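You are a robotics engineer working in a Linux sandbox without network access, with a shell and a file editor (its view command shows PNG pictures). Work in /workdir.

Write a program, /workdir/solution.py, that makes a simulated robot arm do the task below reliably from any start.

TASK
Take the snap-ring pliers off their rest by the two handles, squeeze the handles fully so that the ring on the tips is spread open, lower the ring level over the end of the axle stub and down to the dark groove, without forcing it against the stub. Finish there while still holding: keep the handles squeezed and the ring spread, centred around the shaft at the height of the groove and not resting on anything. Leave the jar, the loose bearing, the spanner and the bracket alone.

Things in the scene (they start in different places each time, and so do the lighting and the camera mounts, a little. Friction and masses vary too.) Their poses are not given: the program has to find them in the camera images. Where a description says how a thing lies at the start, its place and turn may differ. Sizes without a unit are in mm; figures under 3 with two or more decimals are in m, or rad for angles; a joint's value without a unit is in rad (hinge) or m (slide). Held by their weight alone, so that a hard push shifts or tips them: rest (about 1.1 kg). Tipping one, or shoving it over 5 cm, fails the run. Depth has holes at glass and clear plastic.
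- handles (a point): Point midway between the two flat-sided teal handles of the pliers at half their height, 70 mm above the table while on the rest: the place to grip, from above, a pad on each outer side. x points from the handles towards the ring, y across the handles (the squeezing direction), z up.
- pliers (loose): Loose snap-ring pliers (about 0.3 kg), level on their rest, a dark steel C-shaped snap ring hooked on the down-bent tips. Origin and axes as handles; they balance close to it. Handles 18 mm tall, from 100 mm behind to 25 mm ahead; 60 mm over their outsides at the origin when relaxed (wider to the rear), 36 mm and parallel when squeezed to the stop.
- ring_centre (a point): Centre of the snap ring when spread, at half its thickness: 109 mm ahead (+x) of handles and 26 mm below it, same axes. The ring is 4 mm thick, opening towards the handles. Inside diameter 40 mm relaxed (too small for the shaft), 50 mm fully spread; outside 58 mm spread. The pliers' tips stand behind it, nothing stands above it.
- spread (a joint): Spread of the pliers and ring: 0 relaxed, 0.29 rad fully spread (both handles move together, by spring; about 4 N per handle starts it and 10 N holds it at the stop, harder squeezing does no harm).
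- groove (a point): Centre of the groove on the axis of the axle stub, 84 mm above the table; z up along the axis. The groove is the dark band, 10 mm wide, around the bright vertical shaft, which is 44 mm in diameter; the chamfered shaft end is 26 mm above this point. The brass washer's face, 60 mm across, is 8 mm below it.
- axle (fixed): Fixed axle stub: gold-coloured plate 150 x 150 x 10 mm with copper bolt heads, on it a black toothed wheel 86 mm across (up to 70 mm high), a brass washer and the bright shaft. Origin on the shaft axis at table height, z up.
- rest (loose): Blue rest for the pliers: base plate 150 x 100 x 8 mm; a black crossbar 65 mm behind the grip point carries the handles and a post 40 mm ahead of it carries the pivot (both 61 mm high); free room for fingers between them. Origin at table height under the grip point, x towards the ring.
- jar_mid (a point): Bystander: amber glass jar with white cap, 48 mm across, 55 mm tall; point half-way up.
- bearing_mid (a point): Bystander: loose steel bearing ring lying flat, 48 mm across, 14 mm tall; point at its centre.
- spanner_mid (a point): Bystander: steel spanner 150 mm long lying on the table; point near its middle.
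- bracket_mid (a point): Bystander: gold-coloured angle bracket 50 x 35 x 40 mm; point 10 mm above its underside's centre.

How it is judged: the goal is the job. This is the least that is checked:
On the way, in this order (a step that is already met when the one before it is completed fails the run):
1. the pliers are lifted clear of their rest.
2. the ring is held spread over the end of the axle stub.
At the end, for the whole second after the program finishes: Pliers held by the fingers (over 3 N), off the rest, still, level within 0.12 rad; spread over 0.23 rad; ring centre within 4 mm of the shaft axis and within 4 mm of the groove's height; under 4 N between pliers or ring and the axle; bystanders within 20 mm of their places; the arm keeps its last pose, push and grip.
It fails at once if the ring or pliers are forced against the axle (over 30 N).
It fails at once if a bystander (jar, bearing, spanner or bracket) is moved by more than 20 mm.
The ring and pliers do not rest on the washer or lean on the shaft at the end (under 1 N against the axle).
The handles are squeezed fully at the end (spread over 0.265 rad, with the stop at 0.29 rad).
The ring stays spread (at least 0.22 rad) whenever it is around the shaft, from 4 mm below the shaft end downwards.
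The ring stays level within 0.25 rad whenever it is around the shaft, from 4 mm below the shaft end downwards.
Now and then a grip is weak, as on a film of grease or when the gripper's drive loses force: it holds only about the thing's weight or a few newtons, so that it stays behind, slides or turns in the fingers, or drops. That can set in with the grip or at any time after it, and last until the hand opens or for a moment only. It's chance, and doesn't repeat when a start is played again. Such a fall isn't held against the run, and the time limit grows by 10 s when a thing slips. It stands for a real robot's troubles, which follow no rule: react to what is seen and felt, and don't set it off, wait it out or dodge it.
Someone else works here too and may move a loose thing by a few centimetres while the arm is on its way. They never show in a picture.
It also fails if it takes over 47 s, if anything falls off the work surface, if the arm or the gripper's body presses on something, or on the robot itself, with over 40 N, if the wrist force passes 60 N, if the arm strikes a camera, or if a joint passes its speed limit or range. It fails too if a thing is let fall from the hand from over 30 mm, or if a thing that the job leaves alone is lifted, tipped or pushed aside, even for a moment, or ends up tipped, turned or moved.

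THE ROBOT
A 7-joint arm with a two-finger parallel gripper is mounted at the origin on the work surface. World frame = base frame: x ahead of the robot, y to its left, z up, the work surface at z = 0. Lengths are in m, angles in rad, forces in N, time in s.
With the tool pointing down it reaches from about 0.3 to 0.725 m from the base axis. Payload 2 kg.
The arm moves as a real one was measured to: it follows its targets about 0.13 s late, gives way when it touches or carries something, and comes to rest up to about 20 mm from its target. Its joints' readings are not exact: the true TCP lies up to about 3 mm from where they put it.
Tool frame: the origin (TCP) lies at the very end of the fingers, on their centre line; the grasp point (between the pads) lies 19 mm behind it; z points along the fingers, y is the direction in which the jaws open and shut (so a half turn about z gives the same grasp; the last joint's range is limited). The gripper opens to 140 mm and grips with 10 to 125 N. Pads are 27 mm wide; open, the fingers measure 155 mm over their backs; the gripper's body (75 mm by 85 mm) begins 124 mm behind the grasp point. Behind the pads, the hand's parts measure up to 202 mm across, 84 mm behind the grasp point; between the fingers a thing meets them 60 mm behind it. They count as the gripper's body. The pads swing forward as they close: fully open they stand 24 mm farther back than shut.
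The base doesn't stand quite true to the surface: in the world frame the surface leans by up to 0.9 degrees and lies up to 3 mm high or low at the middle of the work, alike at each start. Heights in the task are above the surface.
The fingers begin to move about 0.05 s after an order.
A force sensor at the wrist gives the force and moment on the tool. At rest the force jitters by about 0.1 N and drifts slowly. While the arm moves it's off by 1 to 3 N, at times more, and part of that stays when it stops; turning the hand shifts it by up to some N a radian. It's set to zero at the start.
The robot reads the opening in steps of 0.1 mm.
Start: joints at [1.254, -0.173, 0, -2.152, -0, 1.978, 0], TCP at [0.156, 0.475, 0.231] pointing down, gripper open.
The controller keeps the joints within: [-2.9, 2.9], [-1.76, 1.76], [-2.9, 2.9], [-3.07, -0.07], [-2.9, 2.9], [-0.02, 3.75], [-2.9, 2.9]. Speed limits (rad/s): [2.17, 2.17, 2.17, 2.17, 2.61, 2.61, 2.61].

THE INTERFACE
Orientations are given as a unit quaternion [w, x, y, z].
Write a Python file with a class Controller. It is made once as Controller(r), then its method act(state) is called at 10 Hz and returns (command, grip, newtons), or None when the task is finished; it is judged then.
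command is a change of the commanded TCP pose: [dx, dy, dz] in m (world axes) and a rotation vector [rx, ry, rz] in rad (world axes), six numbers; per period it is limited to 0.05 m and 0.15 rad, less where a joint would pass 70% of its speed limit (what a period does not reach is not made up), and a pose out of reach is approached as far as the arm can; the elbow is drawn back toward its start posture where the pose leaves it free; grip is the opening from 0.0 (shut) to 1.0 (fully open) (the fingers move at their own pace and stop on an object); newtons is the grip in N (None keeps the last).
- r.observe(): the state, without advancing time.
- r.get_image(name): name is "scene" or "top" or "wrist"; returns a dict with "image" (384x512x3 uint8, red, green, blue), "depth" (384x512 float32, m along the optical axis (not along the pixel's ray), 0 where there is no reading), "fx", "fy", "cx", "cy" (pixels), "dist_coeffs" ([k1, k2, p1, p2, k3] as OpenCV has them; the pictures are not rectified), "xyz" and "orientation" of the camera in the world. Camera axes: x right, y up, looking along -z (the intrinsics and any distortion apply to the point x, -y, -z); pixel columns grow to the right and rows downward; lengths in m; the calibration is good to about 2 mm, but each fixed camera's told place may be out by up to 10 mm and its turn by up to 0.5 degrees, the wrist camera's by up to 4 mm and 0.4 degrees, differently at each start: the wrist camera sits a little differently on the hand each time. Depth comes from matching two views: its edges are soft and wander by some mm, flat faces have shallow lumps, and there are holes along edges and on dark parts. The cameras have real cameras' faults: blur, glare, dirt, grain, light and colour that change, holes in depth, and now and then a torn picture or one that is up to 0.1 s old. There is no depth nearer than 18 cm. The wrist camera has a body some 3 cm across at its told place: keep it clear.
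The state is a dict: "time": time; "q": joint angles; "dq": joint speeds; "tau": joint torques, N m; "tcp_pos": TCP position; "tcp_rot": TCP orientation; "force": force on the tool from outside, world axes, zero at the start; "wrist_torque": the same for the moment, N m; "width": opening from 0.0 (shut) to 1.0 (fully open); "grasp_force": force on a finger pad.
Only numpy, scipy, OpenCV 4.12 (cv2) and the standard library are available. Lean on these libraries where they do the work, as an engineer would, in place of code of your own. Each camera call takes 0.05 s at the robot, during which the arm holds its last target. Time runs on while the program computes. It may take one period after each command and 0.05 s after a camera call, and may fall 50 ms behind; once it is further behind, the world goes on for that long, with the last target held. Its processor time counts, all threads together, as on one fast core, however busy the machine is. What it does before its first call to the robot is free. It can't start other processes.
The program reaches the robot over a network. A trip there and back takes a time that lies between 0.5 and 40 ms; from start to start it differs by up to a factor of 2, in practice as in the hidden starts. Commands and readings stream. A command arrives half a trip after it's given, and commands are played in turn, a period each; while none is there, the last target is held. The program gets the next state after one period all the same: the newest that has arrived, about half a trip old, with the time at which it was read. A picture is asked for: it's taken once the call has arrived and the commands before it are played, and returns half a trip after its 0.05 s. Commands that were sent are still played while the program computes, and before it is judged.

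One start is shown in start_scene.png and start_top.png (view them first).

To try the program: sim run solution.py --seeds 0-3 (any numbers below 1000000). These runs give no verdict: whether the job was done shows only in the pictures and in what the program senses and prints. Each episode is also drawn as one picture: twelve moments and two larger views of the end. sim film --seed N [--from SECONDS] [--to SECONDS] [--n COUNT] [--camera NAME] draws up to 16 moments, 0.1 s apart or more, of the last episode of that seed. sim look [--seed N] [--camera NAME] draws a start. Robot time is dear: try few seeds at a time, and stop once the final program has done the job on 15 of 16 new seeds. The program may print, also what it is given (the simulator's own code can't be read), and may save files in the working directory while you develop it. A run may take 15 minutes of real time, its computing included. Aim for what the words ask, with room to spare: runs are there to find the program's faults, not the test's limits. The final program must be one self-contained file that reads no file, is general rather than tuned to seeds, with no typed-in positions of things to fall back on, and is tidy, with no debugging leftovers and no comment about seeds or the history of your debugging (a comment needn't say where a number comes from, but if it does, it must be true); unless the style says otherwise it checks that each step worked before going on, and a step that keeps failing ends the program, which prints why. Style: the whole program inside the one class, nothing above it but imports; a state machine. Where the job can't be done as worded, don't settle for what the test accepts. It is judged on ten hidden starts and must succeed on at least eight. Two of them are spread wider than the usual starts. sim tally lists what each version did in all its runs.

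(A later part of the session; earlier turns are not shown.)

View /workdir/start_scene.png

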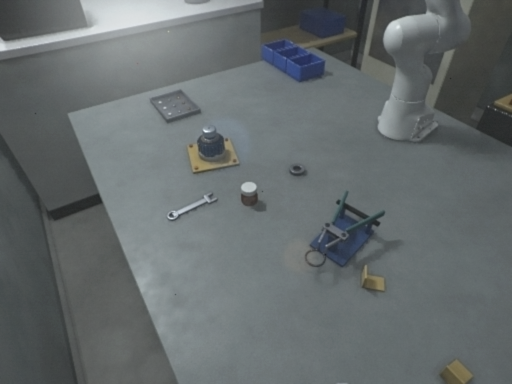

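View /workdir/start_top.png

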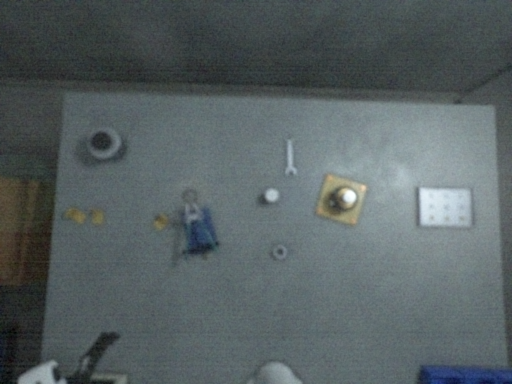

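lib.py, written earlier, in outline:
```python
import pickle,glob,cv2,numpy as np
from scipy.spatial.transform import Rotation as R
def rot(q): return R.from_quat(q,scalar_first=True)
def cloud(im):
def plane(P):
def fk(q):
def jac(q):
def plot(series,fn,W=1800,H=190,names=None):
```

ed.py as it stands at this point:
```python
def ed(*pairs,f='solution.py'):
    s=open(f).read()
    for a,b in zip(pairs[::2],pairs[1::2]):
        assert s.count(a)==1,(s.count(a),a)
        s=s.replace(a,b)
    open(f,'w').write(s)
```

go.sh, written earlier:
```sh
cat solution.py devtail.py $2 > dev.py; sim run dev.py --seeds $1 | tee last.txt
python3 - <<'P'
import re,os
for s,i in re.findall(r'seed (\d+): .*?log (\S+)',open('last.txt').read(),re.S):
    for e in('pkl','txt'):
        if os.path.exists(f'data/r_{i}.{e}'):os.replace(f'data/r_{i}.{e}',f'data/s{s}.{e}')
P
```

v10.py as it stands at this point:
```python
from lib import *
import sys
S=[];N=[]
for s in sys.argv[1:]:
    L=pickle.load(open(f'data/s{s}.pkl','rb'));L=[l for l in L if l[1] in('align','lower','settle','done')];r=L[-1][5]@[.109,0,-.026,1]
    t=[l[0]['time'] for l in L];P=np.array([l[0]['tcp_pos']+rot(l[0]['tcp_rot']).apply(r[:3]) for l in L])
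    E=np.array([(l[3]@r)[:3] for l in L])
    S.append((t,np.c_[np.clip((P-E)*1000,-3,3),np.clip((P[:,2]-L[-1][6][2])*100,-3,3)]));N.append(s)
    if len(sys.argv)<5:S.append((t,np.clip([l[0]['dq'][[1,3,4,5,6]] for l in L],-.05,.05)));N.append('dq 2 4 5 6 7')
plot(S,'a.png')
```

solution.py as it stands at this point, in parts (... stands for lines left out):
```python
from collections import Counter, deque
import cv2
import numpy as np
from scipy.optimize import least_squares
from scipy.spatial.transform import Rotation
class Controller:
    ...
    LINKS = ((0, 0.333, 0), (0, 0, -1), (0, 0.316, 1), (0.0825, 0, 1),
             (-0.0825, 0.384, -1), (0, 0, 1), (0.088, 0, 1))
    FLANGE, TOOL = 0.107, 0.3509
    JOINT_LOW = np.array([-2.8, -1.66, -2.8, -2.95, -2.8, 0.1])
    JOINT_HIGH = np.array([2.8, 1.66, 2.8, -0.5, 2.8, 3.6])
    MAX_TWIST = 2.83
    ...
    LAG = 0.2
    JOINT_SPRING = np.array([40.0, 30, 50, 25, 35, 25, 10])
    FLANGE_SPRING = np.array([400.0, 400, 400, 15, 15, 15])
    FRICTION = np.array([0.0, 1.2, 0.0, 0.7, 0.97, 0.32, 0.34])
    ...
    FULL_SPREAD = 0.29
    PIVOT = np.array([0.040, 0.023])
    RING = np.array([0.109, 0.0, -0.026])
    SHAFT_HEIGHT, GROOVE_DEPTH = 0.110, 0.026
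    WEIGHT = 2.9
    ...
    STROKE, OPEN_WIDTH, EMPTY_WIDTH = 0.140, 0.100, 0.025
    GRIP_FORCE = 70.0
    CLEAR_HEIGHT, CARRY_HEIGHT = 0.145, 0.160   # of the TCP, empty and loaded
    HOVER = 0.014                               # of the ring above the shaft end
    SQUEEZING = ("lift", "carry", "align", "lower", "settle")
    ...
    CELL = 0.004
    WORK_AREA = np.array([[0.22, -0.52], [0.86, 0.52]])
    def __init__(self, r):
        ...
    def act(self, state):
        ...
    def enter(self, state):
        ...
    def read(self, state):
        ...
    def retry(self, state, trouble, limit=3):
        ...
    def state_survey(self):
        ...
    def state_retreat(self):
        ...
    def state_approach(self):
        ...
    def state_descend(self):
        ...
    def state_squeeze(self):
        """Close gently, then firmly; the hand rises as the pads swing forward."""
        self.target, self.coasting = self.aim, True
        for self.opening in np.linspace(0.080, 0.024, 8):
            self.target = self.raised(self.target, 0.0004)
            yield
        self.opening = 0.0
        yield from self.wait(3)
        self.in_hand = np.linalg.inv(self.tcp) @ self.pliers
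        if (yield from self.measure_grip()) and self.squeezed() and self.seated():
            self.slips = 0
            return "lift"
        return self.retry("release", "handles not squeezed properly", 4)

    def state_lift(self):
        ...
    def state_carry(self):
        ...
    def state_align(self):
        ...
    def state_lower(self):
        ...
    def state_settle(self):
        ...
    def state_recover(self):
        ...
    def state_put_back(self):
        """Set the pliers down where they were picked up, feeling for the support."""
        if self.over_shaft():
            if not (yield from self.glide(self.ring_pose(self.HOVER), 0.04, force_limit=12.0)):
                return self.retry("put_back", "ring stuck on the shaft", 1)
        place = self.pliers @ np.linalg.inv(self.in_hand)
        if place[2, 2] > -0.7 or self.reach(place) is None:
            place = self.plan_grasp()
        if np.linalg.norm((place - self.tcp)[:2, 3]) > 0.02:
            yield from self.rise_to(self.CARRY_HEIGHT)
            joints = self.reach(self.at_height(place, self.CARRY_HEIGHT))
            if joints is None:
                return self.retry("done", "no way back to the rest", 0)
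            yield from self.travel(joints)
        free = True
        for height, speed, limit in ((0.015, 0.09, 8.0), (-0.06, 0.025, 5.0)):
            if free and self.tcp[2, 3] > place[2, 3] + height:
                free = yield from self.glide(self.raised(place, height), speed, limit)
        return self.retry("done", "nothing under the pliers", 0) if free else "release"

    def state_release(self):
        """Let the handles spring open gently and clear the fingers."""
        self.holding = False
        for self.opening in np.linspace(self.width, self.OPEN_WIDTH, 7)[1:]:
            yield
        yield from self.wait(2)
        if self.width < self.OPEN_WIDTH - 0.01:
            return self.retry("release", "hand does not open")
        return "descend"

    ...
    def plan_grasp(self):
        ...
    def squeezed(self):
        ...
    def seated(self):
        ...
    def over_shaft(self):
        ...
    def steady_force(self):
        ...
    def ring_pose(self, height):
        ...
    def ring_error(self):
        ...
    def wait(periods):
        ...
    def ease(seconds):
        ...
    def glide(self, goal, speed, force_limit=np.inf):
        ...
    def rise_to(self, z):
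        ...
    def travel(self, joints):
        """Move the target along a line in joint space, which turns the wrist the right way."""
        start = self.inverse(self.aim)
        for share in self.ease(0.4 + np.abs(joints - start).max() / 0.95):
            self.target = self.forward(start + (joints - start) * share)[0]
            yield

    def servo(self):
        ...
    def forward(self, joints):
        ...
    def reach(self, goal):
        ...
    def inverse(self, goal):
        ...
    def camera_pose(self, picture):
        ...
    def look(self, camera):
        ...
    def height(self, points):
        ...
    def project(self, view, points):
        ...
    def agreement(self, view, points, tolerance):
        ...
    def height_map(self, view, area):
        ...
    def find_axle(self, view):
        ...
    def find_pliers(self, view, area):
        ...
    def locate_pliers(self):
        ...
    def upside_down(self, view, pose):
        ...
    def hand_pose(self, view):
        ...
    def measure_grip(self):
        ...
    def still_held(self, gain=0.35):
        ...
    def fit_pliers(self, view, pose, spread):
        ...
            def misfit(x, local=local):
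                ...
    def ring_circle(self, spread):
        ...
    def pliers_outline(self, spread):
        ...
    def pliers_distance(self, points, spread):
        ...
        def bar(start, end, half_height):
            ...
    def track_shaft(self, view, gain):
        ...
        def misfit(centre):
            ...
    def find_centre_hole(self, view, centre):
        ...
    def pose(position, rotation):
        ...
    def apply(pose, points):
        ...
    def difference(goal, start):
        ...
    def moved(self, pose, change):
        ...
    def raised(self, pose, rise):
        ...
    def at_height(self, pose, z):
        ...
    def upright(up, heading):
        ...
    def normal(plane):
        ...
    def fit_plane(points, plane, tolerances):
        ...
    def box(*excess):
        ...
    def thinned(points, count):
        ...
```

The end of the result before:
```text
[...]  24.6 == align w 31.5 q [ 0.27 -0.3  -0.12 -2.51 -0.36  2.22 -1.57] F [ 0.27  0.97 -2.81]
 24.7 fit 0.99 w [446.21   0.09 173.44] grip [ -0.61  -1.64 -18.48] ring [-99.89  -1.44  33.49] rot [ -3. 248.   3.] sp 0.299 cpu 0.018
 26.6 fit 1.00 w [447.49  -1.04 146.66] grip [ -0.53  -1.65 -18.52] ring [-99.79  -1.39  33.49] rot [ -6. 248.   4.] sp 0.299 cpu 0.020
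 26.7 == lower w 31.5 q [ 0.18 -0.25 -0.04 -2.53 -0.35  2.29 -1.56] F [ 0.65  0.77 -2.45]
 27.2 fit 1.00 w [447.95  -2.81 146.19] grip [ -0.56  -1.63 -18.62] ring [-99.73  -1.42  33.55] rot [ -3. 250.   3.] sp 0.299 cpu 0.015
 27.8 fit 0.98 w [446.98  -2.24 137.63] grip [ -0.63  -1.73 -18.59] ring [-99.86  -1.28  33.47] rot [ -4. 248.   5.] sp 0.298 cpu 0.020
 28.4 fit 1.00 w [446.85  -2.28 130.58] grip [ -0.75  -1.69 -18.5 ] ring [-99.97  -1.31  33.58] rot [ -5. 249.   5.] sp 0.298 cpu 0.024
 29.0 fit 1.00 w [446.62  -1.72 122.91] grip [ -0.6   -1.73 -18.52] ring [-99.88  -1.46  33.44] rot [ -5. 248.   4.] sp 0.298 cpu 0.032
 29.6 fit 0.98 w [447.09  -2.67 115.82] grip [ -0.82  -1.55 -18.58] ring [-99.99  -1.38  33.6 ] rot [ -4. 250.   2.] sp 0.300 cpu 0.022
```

```bash
cd /workdir; sim film --seed 10 --from 9 --to 16.5 --n 16 --camera wrist | tee f.txt; cp $(grep -o '/workdir.*png' f.txt) a.png; python3 - <<'E'
from lib import *
L=pickle.load(open('data/s10.pkl','rb'))
for l in L:
    st=l[0]
    if 12<st['time']<16 or 6.8<st['time']<8.3:print('%.1f'%st['time'],l[1],st['tcp_pos'],l[2][:3,3],st['force'].round(1),round(st['width']*140,1),round(st['grasp_force'],1))
E
```

View /workdir/a.png

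```text
picture: /workdir/pics/part_0_10.png
6.9 squeeze [0.5607 0.0878 0.0454] [0.5605 0.087  0.0462] [ 1.  -2.3  0.1] 100.0 0.0
7.0 squeeze [0.5609 0.0877 0.0457] [0.5605 0.087  0.0466] [ 0.9 -2.3 -0.1] 95.9 0.0
7.1 squeeze [0.5608 0.0877 0.0457] [0.5605 0.087  0.047 ] [ 1.1 -2.1 -0.2] 76.1 0.1
7.2 squeeze [0.5606 0.0871 0.0456] [0.5605 0.087  0.0474] [-4.4 -4.1  7. ] 68.1 8.0
7.3 squeeze [0.5613 0.0873 0.0469] [0.5605 0.087  0.0478] [-3.  -4.3  6.7] 60.2 8.5
7.4 squeeze [0.5613 0.0872 0.0477] [0.5605 0.087  0.0482] [-5.2 -4.8 11.2] 52.3 11.6
7.5 squeeze [0.5614 0.0872 0.0485] [0.5605 0.087  0.0486] [-4.7 -5.  11. ] 44.4 12.9
7.6 squeeze [0.5613 0.0869 0.0491] [0.5605 0.087  0.049 ] [-4.3 -5.1  9.6] 36.4 17.7
7.7 squeeze [0.5615 0.0867 0.0497] [0.5605 0.087  0.049 ] [-1.8 -4.   4.7] 31.6 68.1
7.8 squeeze [0.5614 0.0867 0.0497] [0.5605 0.087  0.049 ] [-0.9 -3.4  4.3] 31.5 68.4
7.9 squeeze [0.5614 0.0867 0.0497] [0.5605 0.087  0.049 ] [-1.  -3.7  4.7] 31.5 68.5
8.0 squeeze [0.5614 0.0867 0.0497] [0.5605 0.087  0.049 ] [-1.2 -3.6  4.4] 31.5 68.6
8.2 lift [0.5614 0.0867 0.0497] [0.5605 0.087  0.051 ] [-1.2 -3.6  4.5] 31.5 68.6
8.2 lift [0.5614 0.0867 0.0498] [0.5605 0.087  0.0553] [-0.7 -3.7  2.1] 31.5 68.3
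12.1 put_back [ 0.5277 -0.1621  0.1419] [ 0.5259 -0.1631  0.1353] [ 0.2 -0.7 -2.7] 58.0 3.8
12.2 put_back [ 0.5269 -0.1631  0.1383] [ 0.5259 -0.1631  0.1346] [ 0.  -1.3 -2.4] 58.0 3.8
12.3 put_back [ 0.5262 -0.1633  0.1357] [ 0.5259 -0.1631  0.1372] [ 0.3 -1.8 -3. ] 58.0 3.8
12.4 put_back [ 0.5258 -0.1629  0.1346] [ 0.5259 -0.1631  0.1435] [-0.5 -1.3 -3. ] 58.0 3.8
12.5 put_back [ 0.5263 -0.1627  0.1352] [ 0.5259 -0.1631  0.151 ] [-0.4 -1.1 -2.9] 58.0 3.8
12.6 put_back [ 0.5272 -0.163   0.1383] [ 0.5259 -0.1631  0.1574] [-0.4 -1.3 -3.4] 58.0 3.8
12.7 put_back [ 0.5275 -0.1636  0.1448] [ 0.5259 -0.1631  0.16  ] [ 0.5 -1.5 -3.5] 58.0 3.8
12.8 put_back [ 0.5277 -0.1639  0.1533] [ 0.5288 -0.155   0.16  ] [ 0.5 -1.1 -2.7] 58.0 3.7
12.9 put_back [ 0.5281 -0.1633  0.1608] [ 0.536  -0.133   0.1598] [ 0.1 -2.3 -1.8] 58.0 3.7
13.0 put_back [ 0.5299 -0.1595  0.1645] [ 0.5448 -0.1007  0.1597] [-0.1 -3.1 -1.6] 58.0 3.7
13.1 put_back [ 0.5327 -0.1469  0.1643] [ 0.5527 -0.0616  0.1597] [ 0.1 -3.  -2.7] 58.0 3.8
13.2 put_back [ 0.5397 -0.1223  0.1628] [ 0.558  -0.0199  0.1597] [-0.5 -2.3 -2.9] 58.0 3.7
13.3 put_back [ 0.5492 -0.0868  0.162 ] [0.5601 0.0201 0.1597] [ 0.7 -3.4 -2.9] 58.0 3.7
13.4 put_back [ 0.557  -0.0447  0.1614] [0.5597 0.0539 0.1598] [ 0.  -1.  -2.1] 58.0 3.6
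13.5 put_back [ 0.5609 -0.0014  0.1607] [0.5582 0.0773 0.16  ] [ 2.3 -2.  -2.9] 58.0 3.3
13.6 put_back [0.561  0.0379 0.1604] [0.5574 0.086  0.16  ] [ 2.1 -1.  -2.3] 58.0 1.6
13.7 put_back [0.5602 0.0673 0.1625] [0.5574 0.086  0.1584] [ 0.5  0.1 -0.3] 58.0 0.0
13.8 put_back [0.5588 0.0835 0.1657] [0.5574 0.086  0.1539] [ 0.3 -0.8  0.5] 58.0 0.0
13.9 put_back [0.5586 0.088  0.1662] [0.5574 0.086  0.147 ] [ 0.9 -1.3  0.3] 58.0 0.0
14.0 put_back [0.5584 0.0881 0.1641] [0.5574 0.086  0.1384] [ 0.8 -2.1  0.7] 58.0 0.0
14.1 put_back [0.5579 0.0883 0.1595] [0.5574 0.086  0.1284] [ 0.4 -2.6  0.5] 58.0 0.0
14.2 put_back [0.5573 0.0879 0.1518] [0.5574 0.086  0.1176] [ 1.  -2.5  0.6] 58.0 0.0
14.3 put_back [0.557  0.0864 0.1417] [0.5574 0.086  0.1066] [ 0.9 -1.4  0.5] 58.0 0.0
14.4 put_back [0.557  0.0844 0.1302] [0.5574 0.086  0.0958] [ 0.4 -2.2  0.2] 58.0 0.0
14.5 put_back [0.5572 0.083  0.118 ] [0.5574 0.086  0.0858] [ 1.6 -2.8 -0.2] 58.0 0.0
14.6 put_back [0.5574 0.0825 0.1056] [0.5574 0.086  0.0771] [ 1.2 -2.4 -0.1] 58.0 0.0
14.7 put_back [0.5574 0.0829 0.0936] [0.5574 0.086  0.0703] [ 1.1 -2.  -0.6] 58.0 0.0
14.8 put_back [0.5574 0.0837 0.0826] [0.5574 0.086  0.0658] [ 0.7 -1.6 -1. ] 58.0 0.0
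14.9 put_back [0.5573 0.0843 0.0733] [0.5574 0.086  0.0642] [ 0.7 -2.9  2.4] 58.0 1.7
15.0 release [0.5583 0.0842 0.0722] [0.5583 0.0842 0.0722] [-2.6 -3.   8.3] 58.0 3.9
15.1 release [0.5584 0.0843 0.0724] [0.5583 0.0842 0.0722] [-1.5 -2.9  6.7] 58.0 3.4
15.2 release [0.5583 0.0843 0.0725] [0.5583 0.0842 0.0722] [ 2.6 -0.6  2.1] 62.0 0.7
15.3 release [0.5581 0.0846 0.0723] [0.5583 0.0842 0.0722] [ 0.6 -2.1 -0.1] 76.1 0.0
15.4 release [0.5581 0.0843 0.0723] [0.5583 0.0842 0.0722] [ 0.7 -2.2  0.1] 83.1 0.0
15.5 release [0.5581 0.084  0.0723] [0.5583 0.0842 0.0722] [ 1.  -2.3 -0.1] 90.0 0.0
15.6 release [0.5581 0.084  0.0722] [0.5583 0.0842 0.0722] [ 0.9 -2.2 -0.2] 97.0 0.0
15.7 release [0.558  0.0842 0.0721] [0.5583 0.0842 0.0722] [ 1.1 -2.4 -0.1] 100.0 0.0
15.8 descend [0.5578 0.0843 0.0718] [0.5583 0.0842 0.0722] [ 1.  -2.2 -0.3] 100.0 0.0
```

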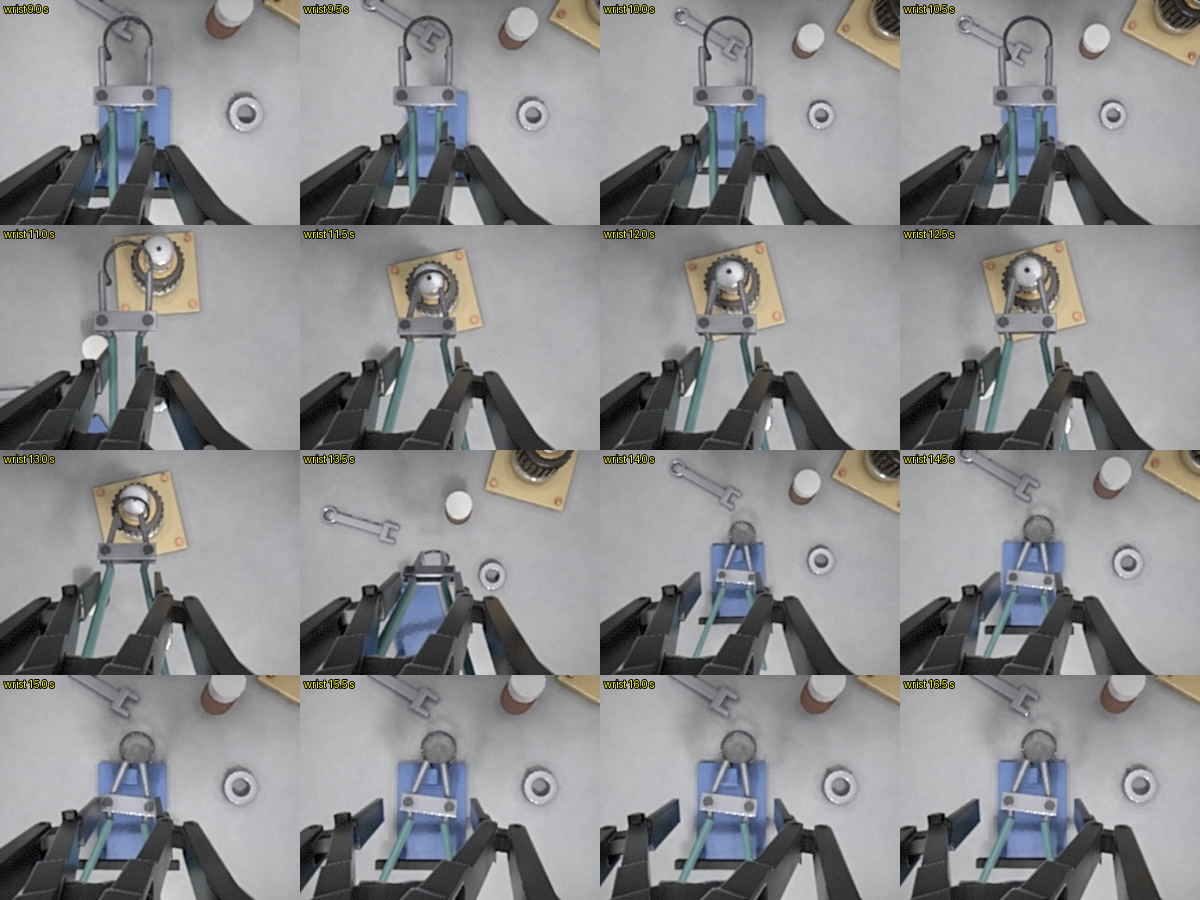

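```bash
cd /workdir; python3 - <<'E'
from ed import ed
ed('''        self.target, self.coasting = self.aim, True
        for self.opening in np.linspace(0.080, 0.024, 8):
            self.target = self.raised(self.target, 0.0004)
            yield
        self.opening = 0.0
''','''        start = self.aim
        for step in range(8):
            self.opening = 0.080 - 0.008 * step
            self.target = self.moved(start, np.r_[-0.001 * min(step + 1, 5) * start[:3, 2], 0, 0, 0])
            yield
        self.opening, self.coasting = 0.0, True
''',"the hand rises as the pads","the hand draws back as the pads",
'''        for self.opening in np.linspace(self.width, self.OPEN_WIDTH, 7)[1:]:
''','''        for opening in np.linspace(self.width, self.OPEN_WIDTH, 7)[1:]:
            self.opening = opening
''',
"        if self.over_shaft():\n","        if self.over_shaft() and self.ring_error()[1] < self.HOVER / 2:\n",
'''        for share in self.ease(0.4 + np.abs(joints - start).max() / 0.95):
''','''        if start is None:
            start = self.q
        distance = np.linalg.norm((self.forward(joints)[0] - self.aim)[:3, 3])
        seconds = max(np.abs(joints - start).max() / 0.95, distance / (0.2 if self.holding else 0.4))
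        for share in self.ease(seconds + 0.4):
''')
E
cat > x_hold.py <<'E'
_B2=Controller
class Controller(_B2):
    def state_settle(s):
        o=yield from super().state_settle()
        if o=='done':
            for k in range(14):s.robot.get_image('wrist')
            yield from s.still_held();s.track_shaft(s.view,1);print('after hold',s.now,np.array(s.ring_error())*1e3)
        return o
E
(cat x_hold.py; echo "Controller.MAX_TWIST=2.5") > x_skew.py; bash go.sh 18 x_skew.py; bash go.sh 16-17 x_hold.py; grep -v shaft data/s18.txt | cut -c1-150;python3 - <<'E'
from lib import *
for s in(16,17,18):
  L=pickle.load(open(f'data/s{s}.pkl','rb'));F=np.array([l[0]['force'] for l in L if l[1]=='squeeze']);print((F-F[0]).T.round(1))
E
```

```text
undefined set() unused set()
seed 18: ran (22.67 s, 0.23 s of it while the program computed)
  peaks (forces smoothed over 0.04 s; joint_speed as a share of its limit): {'wrist_N': 4.05, 'joint_speed': 0.48}
  printed:
    log 20643_5249
    20.1 s: ring at the groove: 1.1 mm aside, -0.6 mm high, tilt 0.003 rad, spread 0.30 rad, force 0.2 N
    after hold 21.2917 [  1.14 -26.54   2.76]
    max|q7| 2.507 on shaft max aside, under, dF [1.67 1.02 0.74] fit fails 0 no hole 0
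seed 18 drawn, picture: /workdir/pics/film_32_18.png
1 run
undefined set() unused set()
seed 16: ran (22.57 s, 0.12 s of it while the program computed)
  peaks (forces smoothed over 0.04 s; joint_speed as a share of its limit): {'wrist_N': 3.9, 'joint_speed': 0.38}
  printed:
    log 20689_7475
    19.8 s: ring at the groove: 0.1 mm aside, -0.5 mm high, tilt 0.001 rad, spread 0.30 rad, force 0.3 N
    after hold 21.1917 [  0.2  -26.6    0.68]
    max|q7| 2.829 on shaft max aside, under, dF [0.36 0.52 0.68] fit fails 0 no hole 0
seed 17: ran (22.26 s, 0.1 s of it while the program computed)
  peaks (forces smoothed over 0.04 s; joint_speed as a share of its limit): {'wrist_N': 3.91, 'joint_speed': 0.47}
  printed:
    log 20689_7476
    19.5 s: ring at the groove: 0.4 mm aside, -0.8 mm high, tilt 0.003 rad, spread 0.30 rad, force 0.3 N
    after hold 20.8917 [  0.5  -26.94   3.46]
    max|q7| 2.762 on shaft max aside, under, dF [0.46 0.69 0.58] fit fails 0 no hole 0
seed 16 drawn, picture: /workdir/pics/film_34_16.png
seed 17 drawn, picture: /workdir/pics/film_34_17.png
2 run
  0.0 == survey w 140.0 q [ 1.25 -0.17 -0.   -2.15 -0.    1.98  0.  ] F [0. 0. 0.]
  0.2 find 0 (array([ 620.  , -100.  ,   59.34]), array([-0.01, -0.  ,  1.  ])) cpu 0.073
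  0.2 == approach w 140.0 q [ 1.25 -0.17  0.   -2.15 -0.    1.98  0.  ] F [-0.05  0.03  0.05]
  4.0 == descend w 140.0 q [ 0.29  0.13 -0.41 -2.12 -0.12  2.46 -2.5 ] F [ 0.99 -2.87 -0.2 ]
  4.1 fit 0.99 w [609.43 -99.5   71.43] grip [ 30.81 -11.15  65.18] ring [-61.7  24.8 117.2] rot [ 26. 259. 340.] sp 0.001 cpu 0.030
  5.8 fit 1.00 w [609.62 -99.48  71.49] grip [ 8.33 -1.56 13.48] ring [-85.62  32.6   64.1 ] rot [ 36. 245. 318.] sp 0.001 cpu 0.016
  7.0 fit 1.00 w [609.82 -99.4   71.43] grip [ -1.37  -1.32 -22.72] ring [-95.98  31.06  27.85] rot [ 33. 243. 301.] sp 0.002 cpu 0.020
  7.0 == squeeze w 100.0 q [ 0.06  0.25 -0.18 -2.21 -0.17  2.65 -2.5 ] F [ 0.74 -2.94  0.18]
  8.2 fit 1.00 w [605.62 -94.6   71.32] grip [  6.48  -1.41 -15.7 ] ring [-92.08  10.9   36.18] rot [  3. 248. 116.] sp 0.295 cpu 0.020
  8.3 == lift w 33.4 q [ 0.02  0.23 -0.15 -2.21 -0.18  2.64 -2.49] F [ 0.27 -3.04  4.09]
  9.0 fit 1.00 w [604.88 -96.32  84.41] grip [  6.63  -1.25 -15.71] ring [-92.18  10.77  35.77] rot [  4. 244. 113.] sp 0.299 cpu 0.020
 10.4 fit 0.98 w [604.75 -95.69 174.44] grip [  6.59  -1.25 -15.63] ring [-92.31  10.79  35.66] rot [  0. 241. 114.] sp 0.300 cpu 0.016
 10.4 == carry w 33.4 q [-0.03  0.07 -0.08 -2.13 -0.18  2.4  -2.49] F [ 0.61 -2.92 -2.7 ]
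 13.5 == align w 33.4 q [ 0.59  0.24  0.15 -1.87 -0.32  2.13 -1.62] F [ 1.12 -3.03 -2.51]
 13.6 fit 0.99 w [508.69 370.5  171.3 ] grip [  6.37  -1.48 -15.67] ring [-92.39  11.08  35.78] rot [  5. 243. 118.] sp 0.294 cpu 0.012
 15.2 fit 0.97 w [498.98 365.07 151.92] grip [  6.47  -1.36 -15.73] ring [-92.3   10.72  35.81] rot [  3. 244. 114.] sp 0.297 cpu 0.016
 15.3 == lower w 33.4 q [ 0.67  0.22  0.06 -1.94 -0.32  2.19 -1.6 ] F [ 0.85 -3.27 -2.85]
 15.8 fit 0.98 w [497.77 365.38 149.4 ] grip [  6.64  -1.39 -15.7 ] ring [-92.19  10.65  35.72] rot [ -1. 243. 115.] sp 0.300 cpu 0.020
 16.4 fit 0.98 w [498.33 365.13 141.63] grip [  6.51  -1.4  -15.74] ring [-92.3   10.6   35.75] rot [ -1. 243. 115.] sp 0.296 cpu 0.026
 17.0 fit 0.98 w [498.28 364.48 134.5 ] grip [  6.17  -1.91 -15.47] ring [-92.61  11.36  35.74] rot [  3. 241. 125.] sp 0.280 cpu 0.027
 17.6 fit 0.98 w [498.43 365.14 126.89] grip [  6.19  -1.52 -15.53] ring [-92.7   10.98  35.67] rot [  2. 241. 118.] sp 0.295 cpu 0.032
 18.2 fit 0.98 w [498.4  365.29 119.5 ] grip [  6.26  -1.38 -15.59] ring [-92.64  10.69  35.71] rot [  0. 241. 115.] sp 0.297 cpu 0.019
 18.8 fit 0.98 w [498.31 365.37 112.53] grip [  6.32  -1.41 -15.71] ring [-92.34  10.93  35.97] rot [  1. 245. 117.] sp 0.298 cpu 0.023
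 18.9 == settle w 33.4 q [ 0.75  0.27 -0.02 -1.98 -0.31  2.28 -1.59] F [ 0.91 -3.01 -3.06]
 20.1 fit 0.98 w [497.97 365.14 110.44] grip [  6.25  -1.43 -15.67] ring [-92.51  10.75  35.86] rot [ -1. 244. 116.] sp 0.297 cpu 0.027
 21.3 fit 0.98 w [498.04 364.98 110.37] grip [  6.18  -1.5  -15.55] ring [-92.59  10.88  35.9 ] rot [  1. 243. 118.] sp 0.295 cpu 0.035
 21.3 == done w 33.4 q [ 0.75  0.27 -0.03 -1.98 -0.3   2.28 -1.59] F [ 1.03 -3.33 -2.83]
[[ 0.  -0.1 -0.   0.1 -0.7 -0.6  0.1 -2.7  0.1  0.2  0.   0.3]
 [ 0.  -0.  -0.1  0.6  0.3 -0.2 -0.1 -0.7 -0.2 -0.4 -0.2 -0.3]
 [ 0.  -0.4 -0.2  0.  -1.4 -1.7 -2.6  2.8 -2.2 -1.2 -1.4 -1.4]]
[[ 0.   0.1  0.1 -0.1  0.   0.4  0.4  0.2  0.4  0.7  0.9  0.9]
 [ 0.  -0.  -0.1 -0.3  0.4  0.1  0.2 -0.3 -0.6 -1.  -0.7 -0.8]
 [ 0.  -0.7 -0.5 -0.3 -2.2 -1.9 -2.7 -2.9 -1.8 -0.5  0.   0.7]]
[[ 0.  -0.8 -2.4  1.1 -0.7  3.6  3.1 -0.1  0.7 -0.6 -0.6 -0.5]
 [ 0.  -0.7 -3.1  1.   1.   0.   0.3 -0.5 -0.3  0.4 -0.   0.1]
 [ 0.   1.4  2.   2.1  6.5  1.7  2.1  8.2 -0.2  3.4  3.7  3.8]]
```

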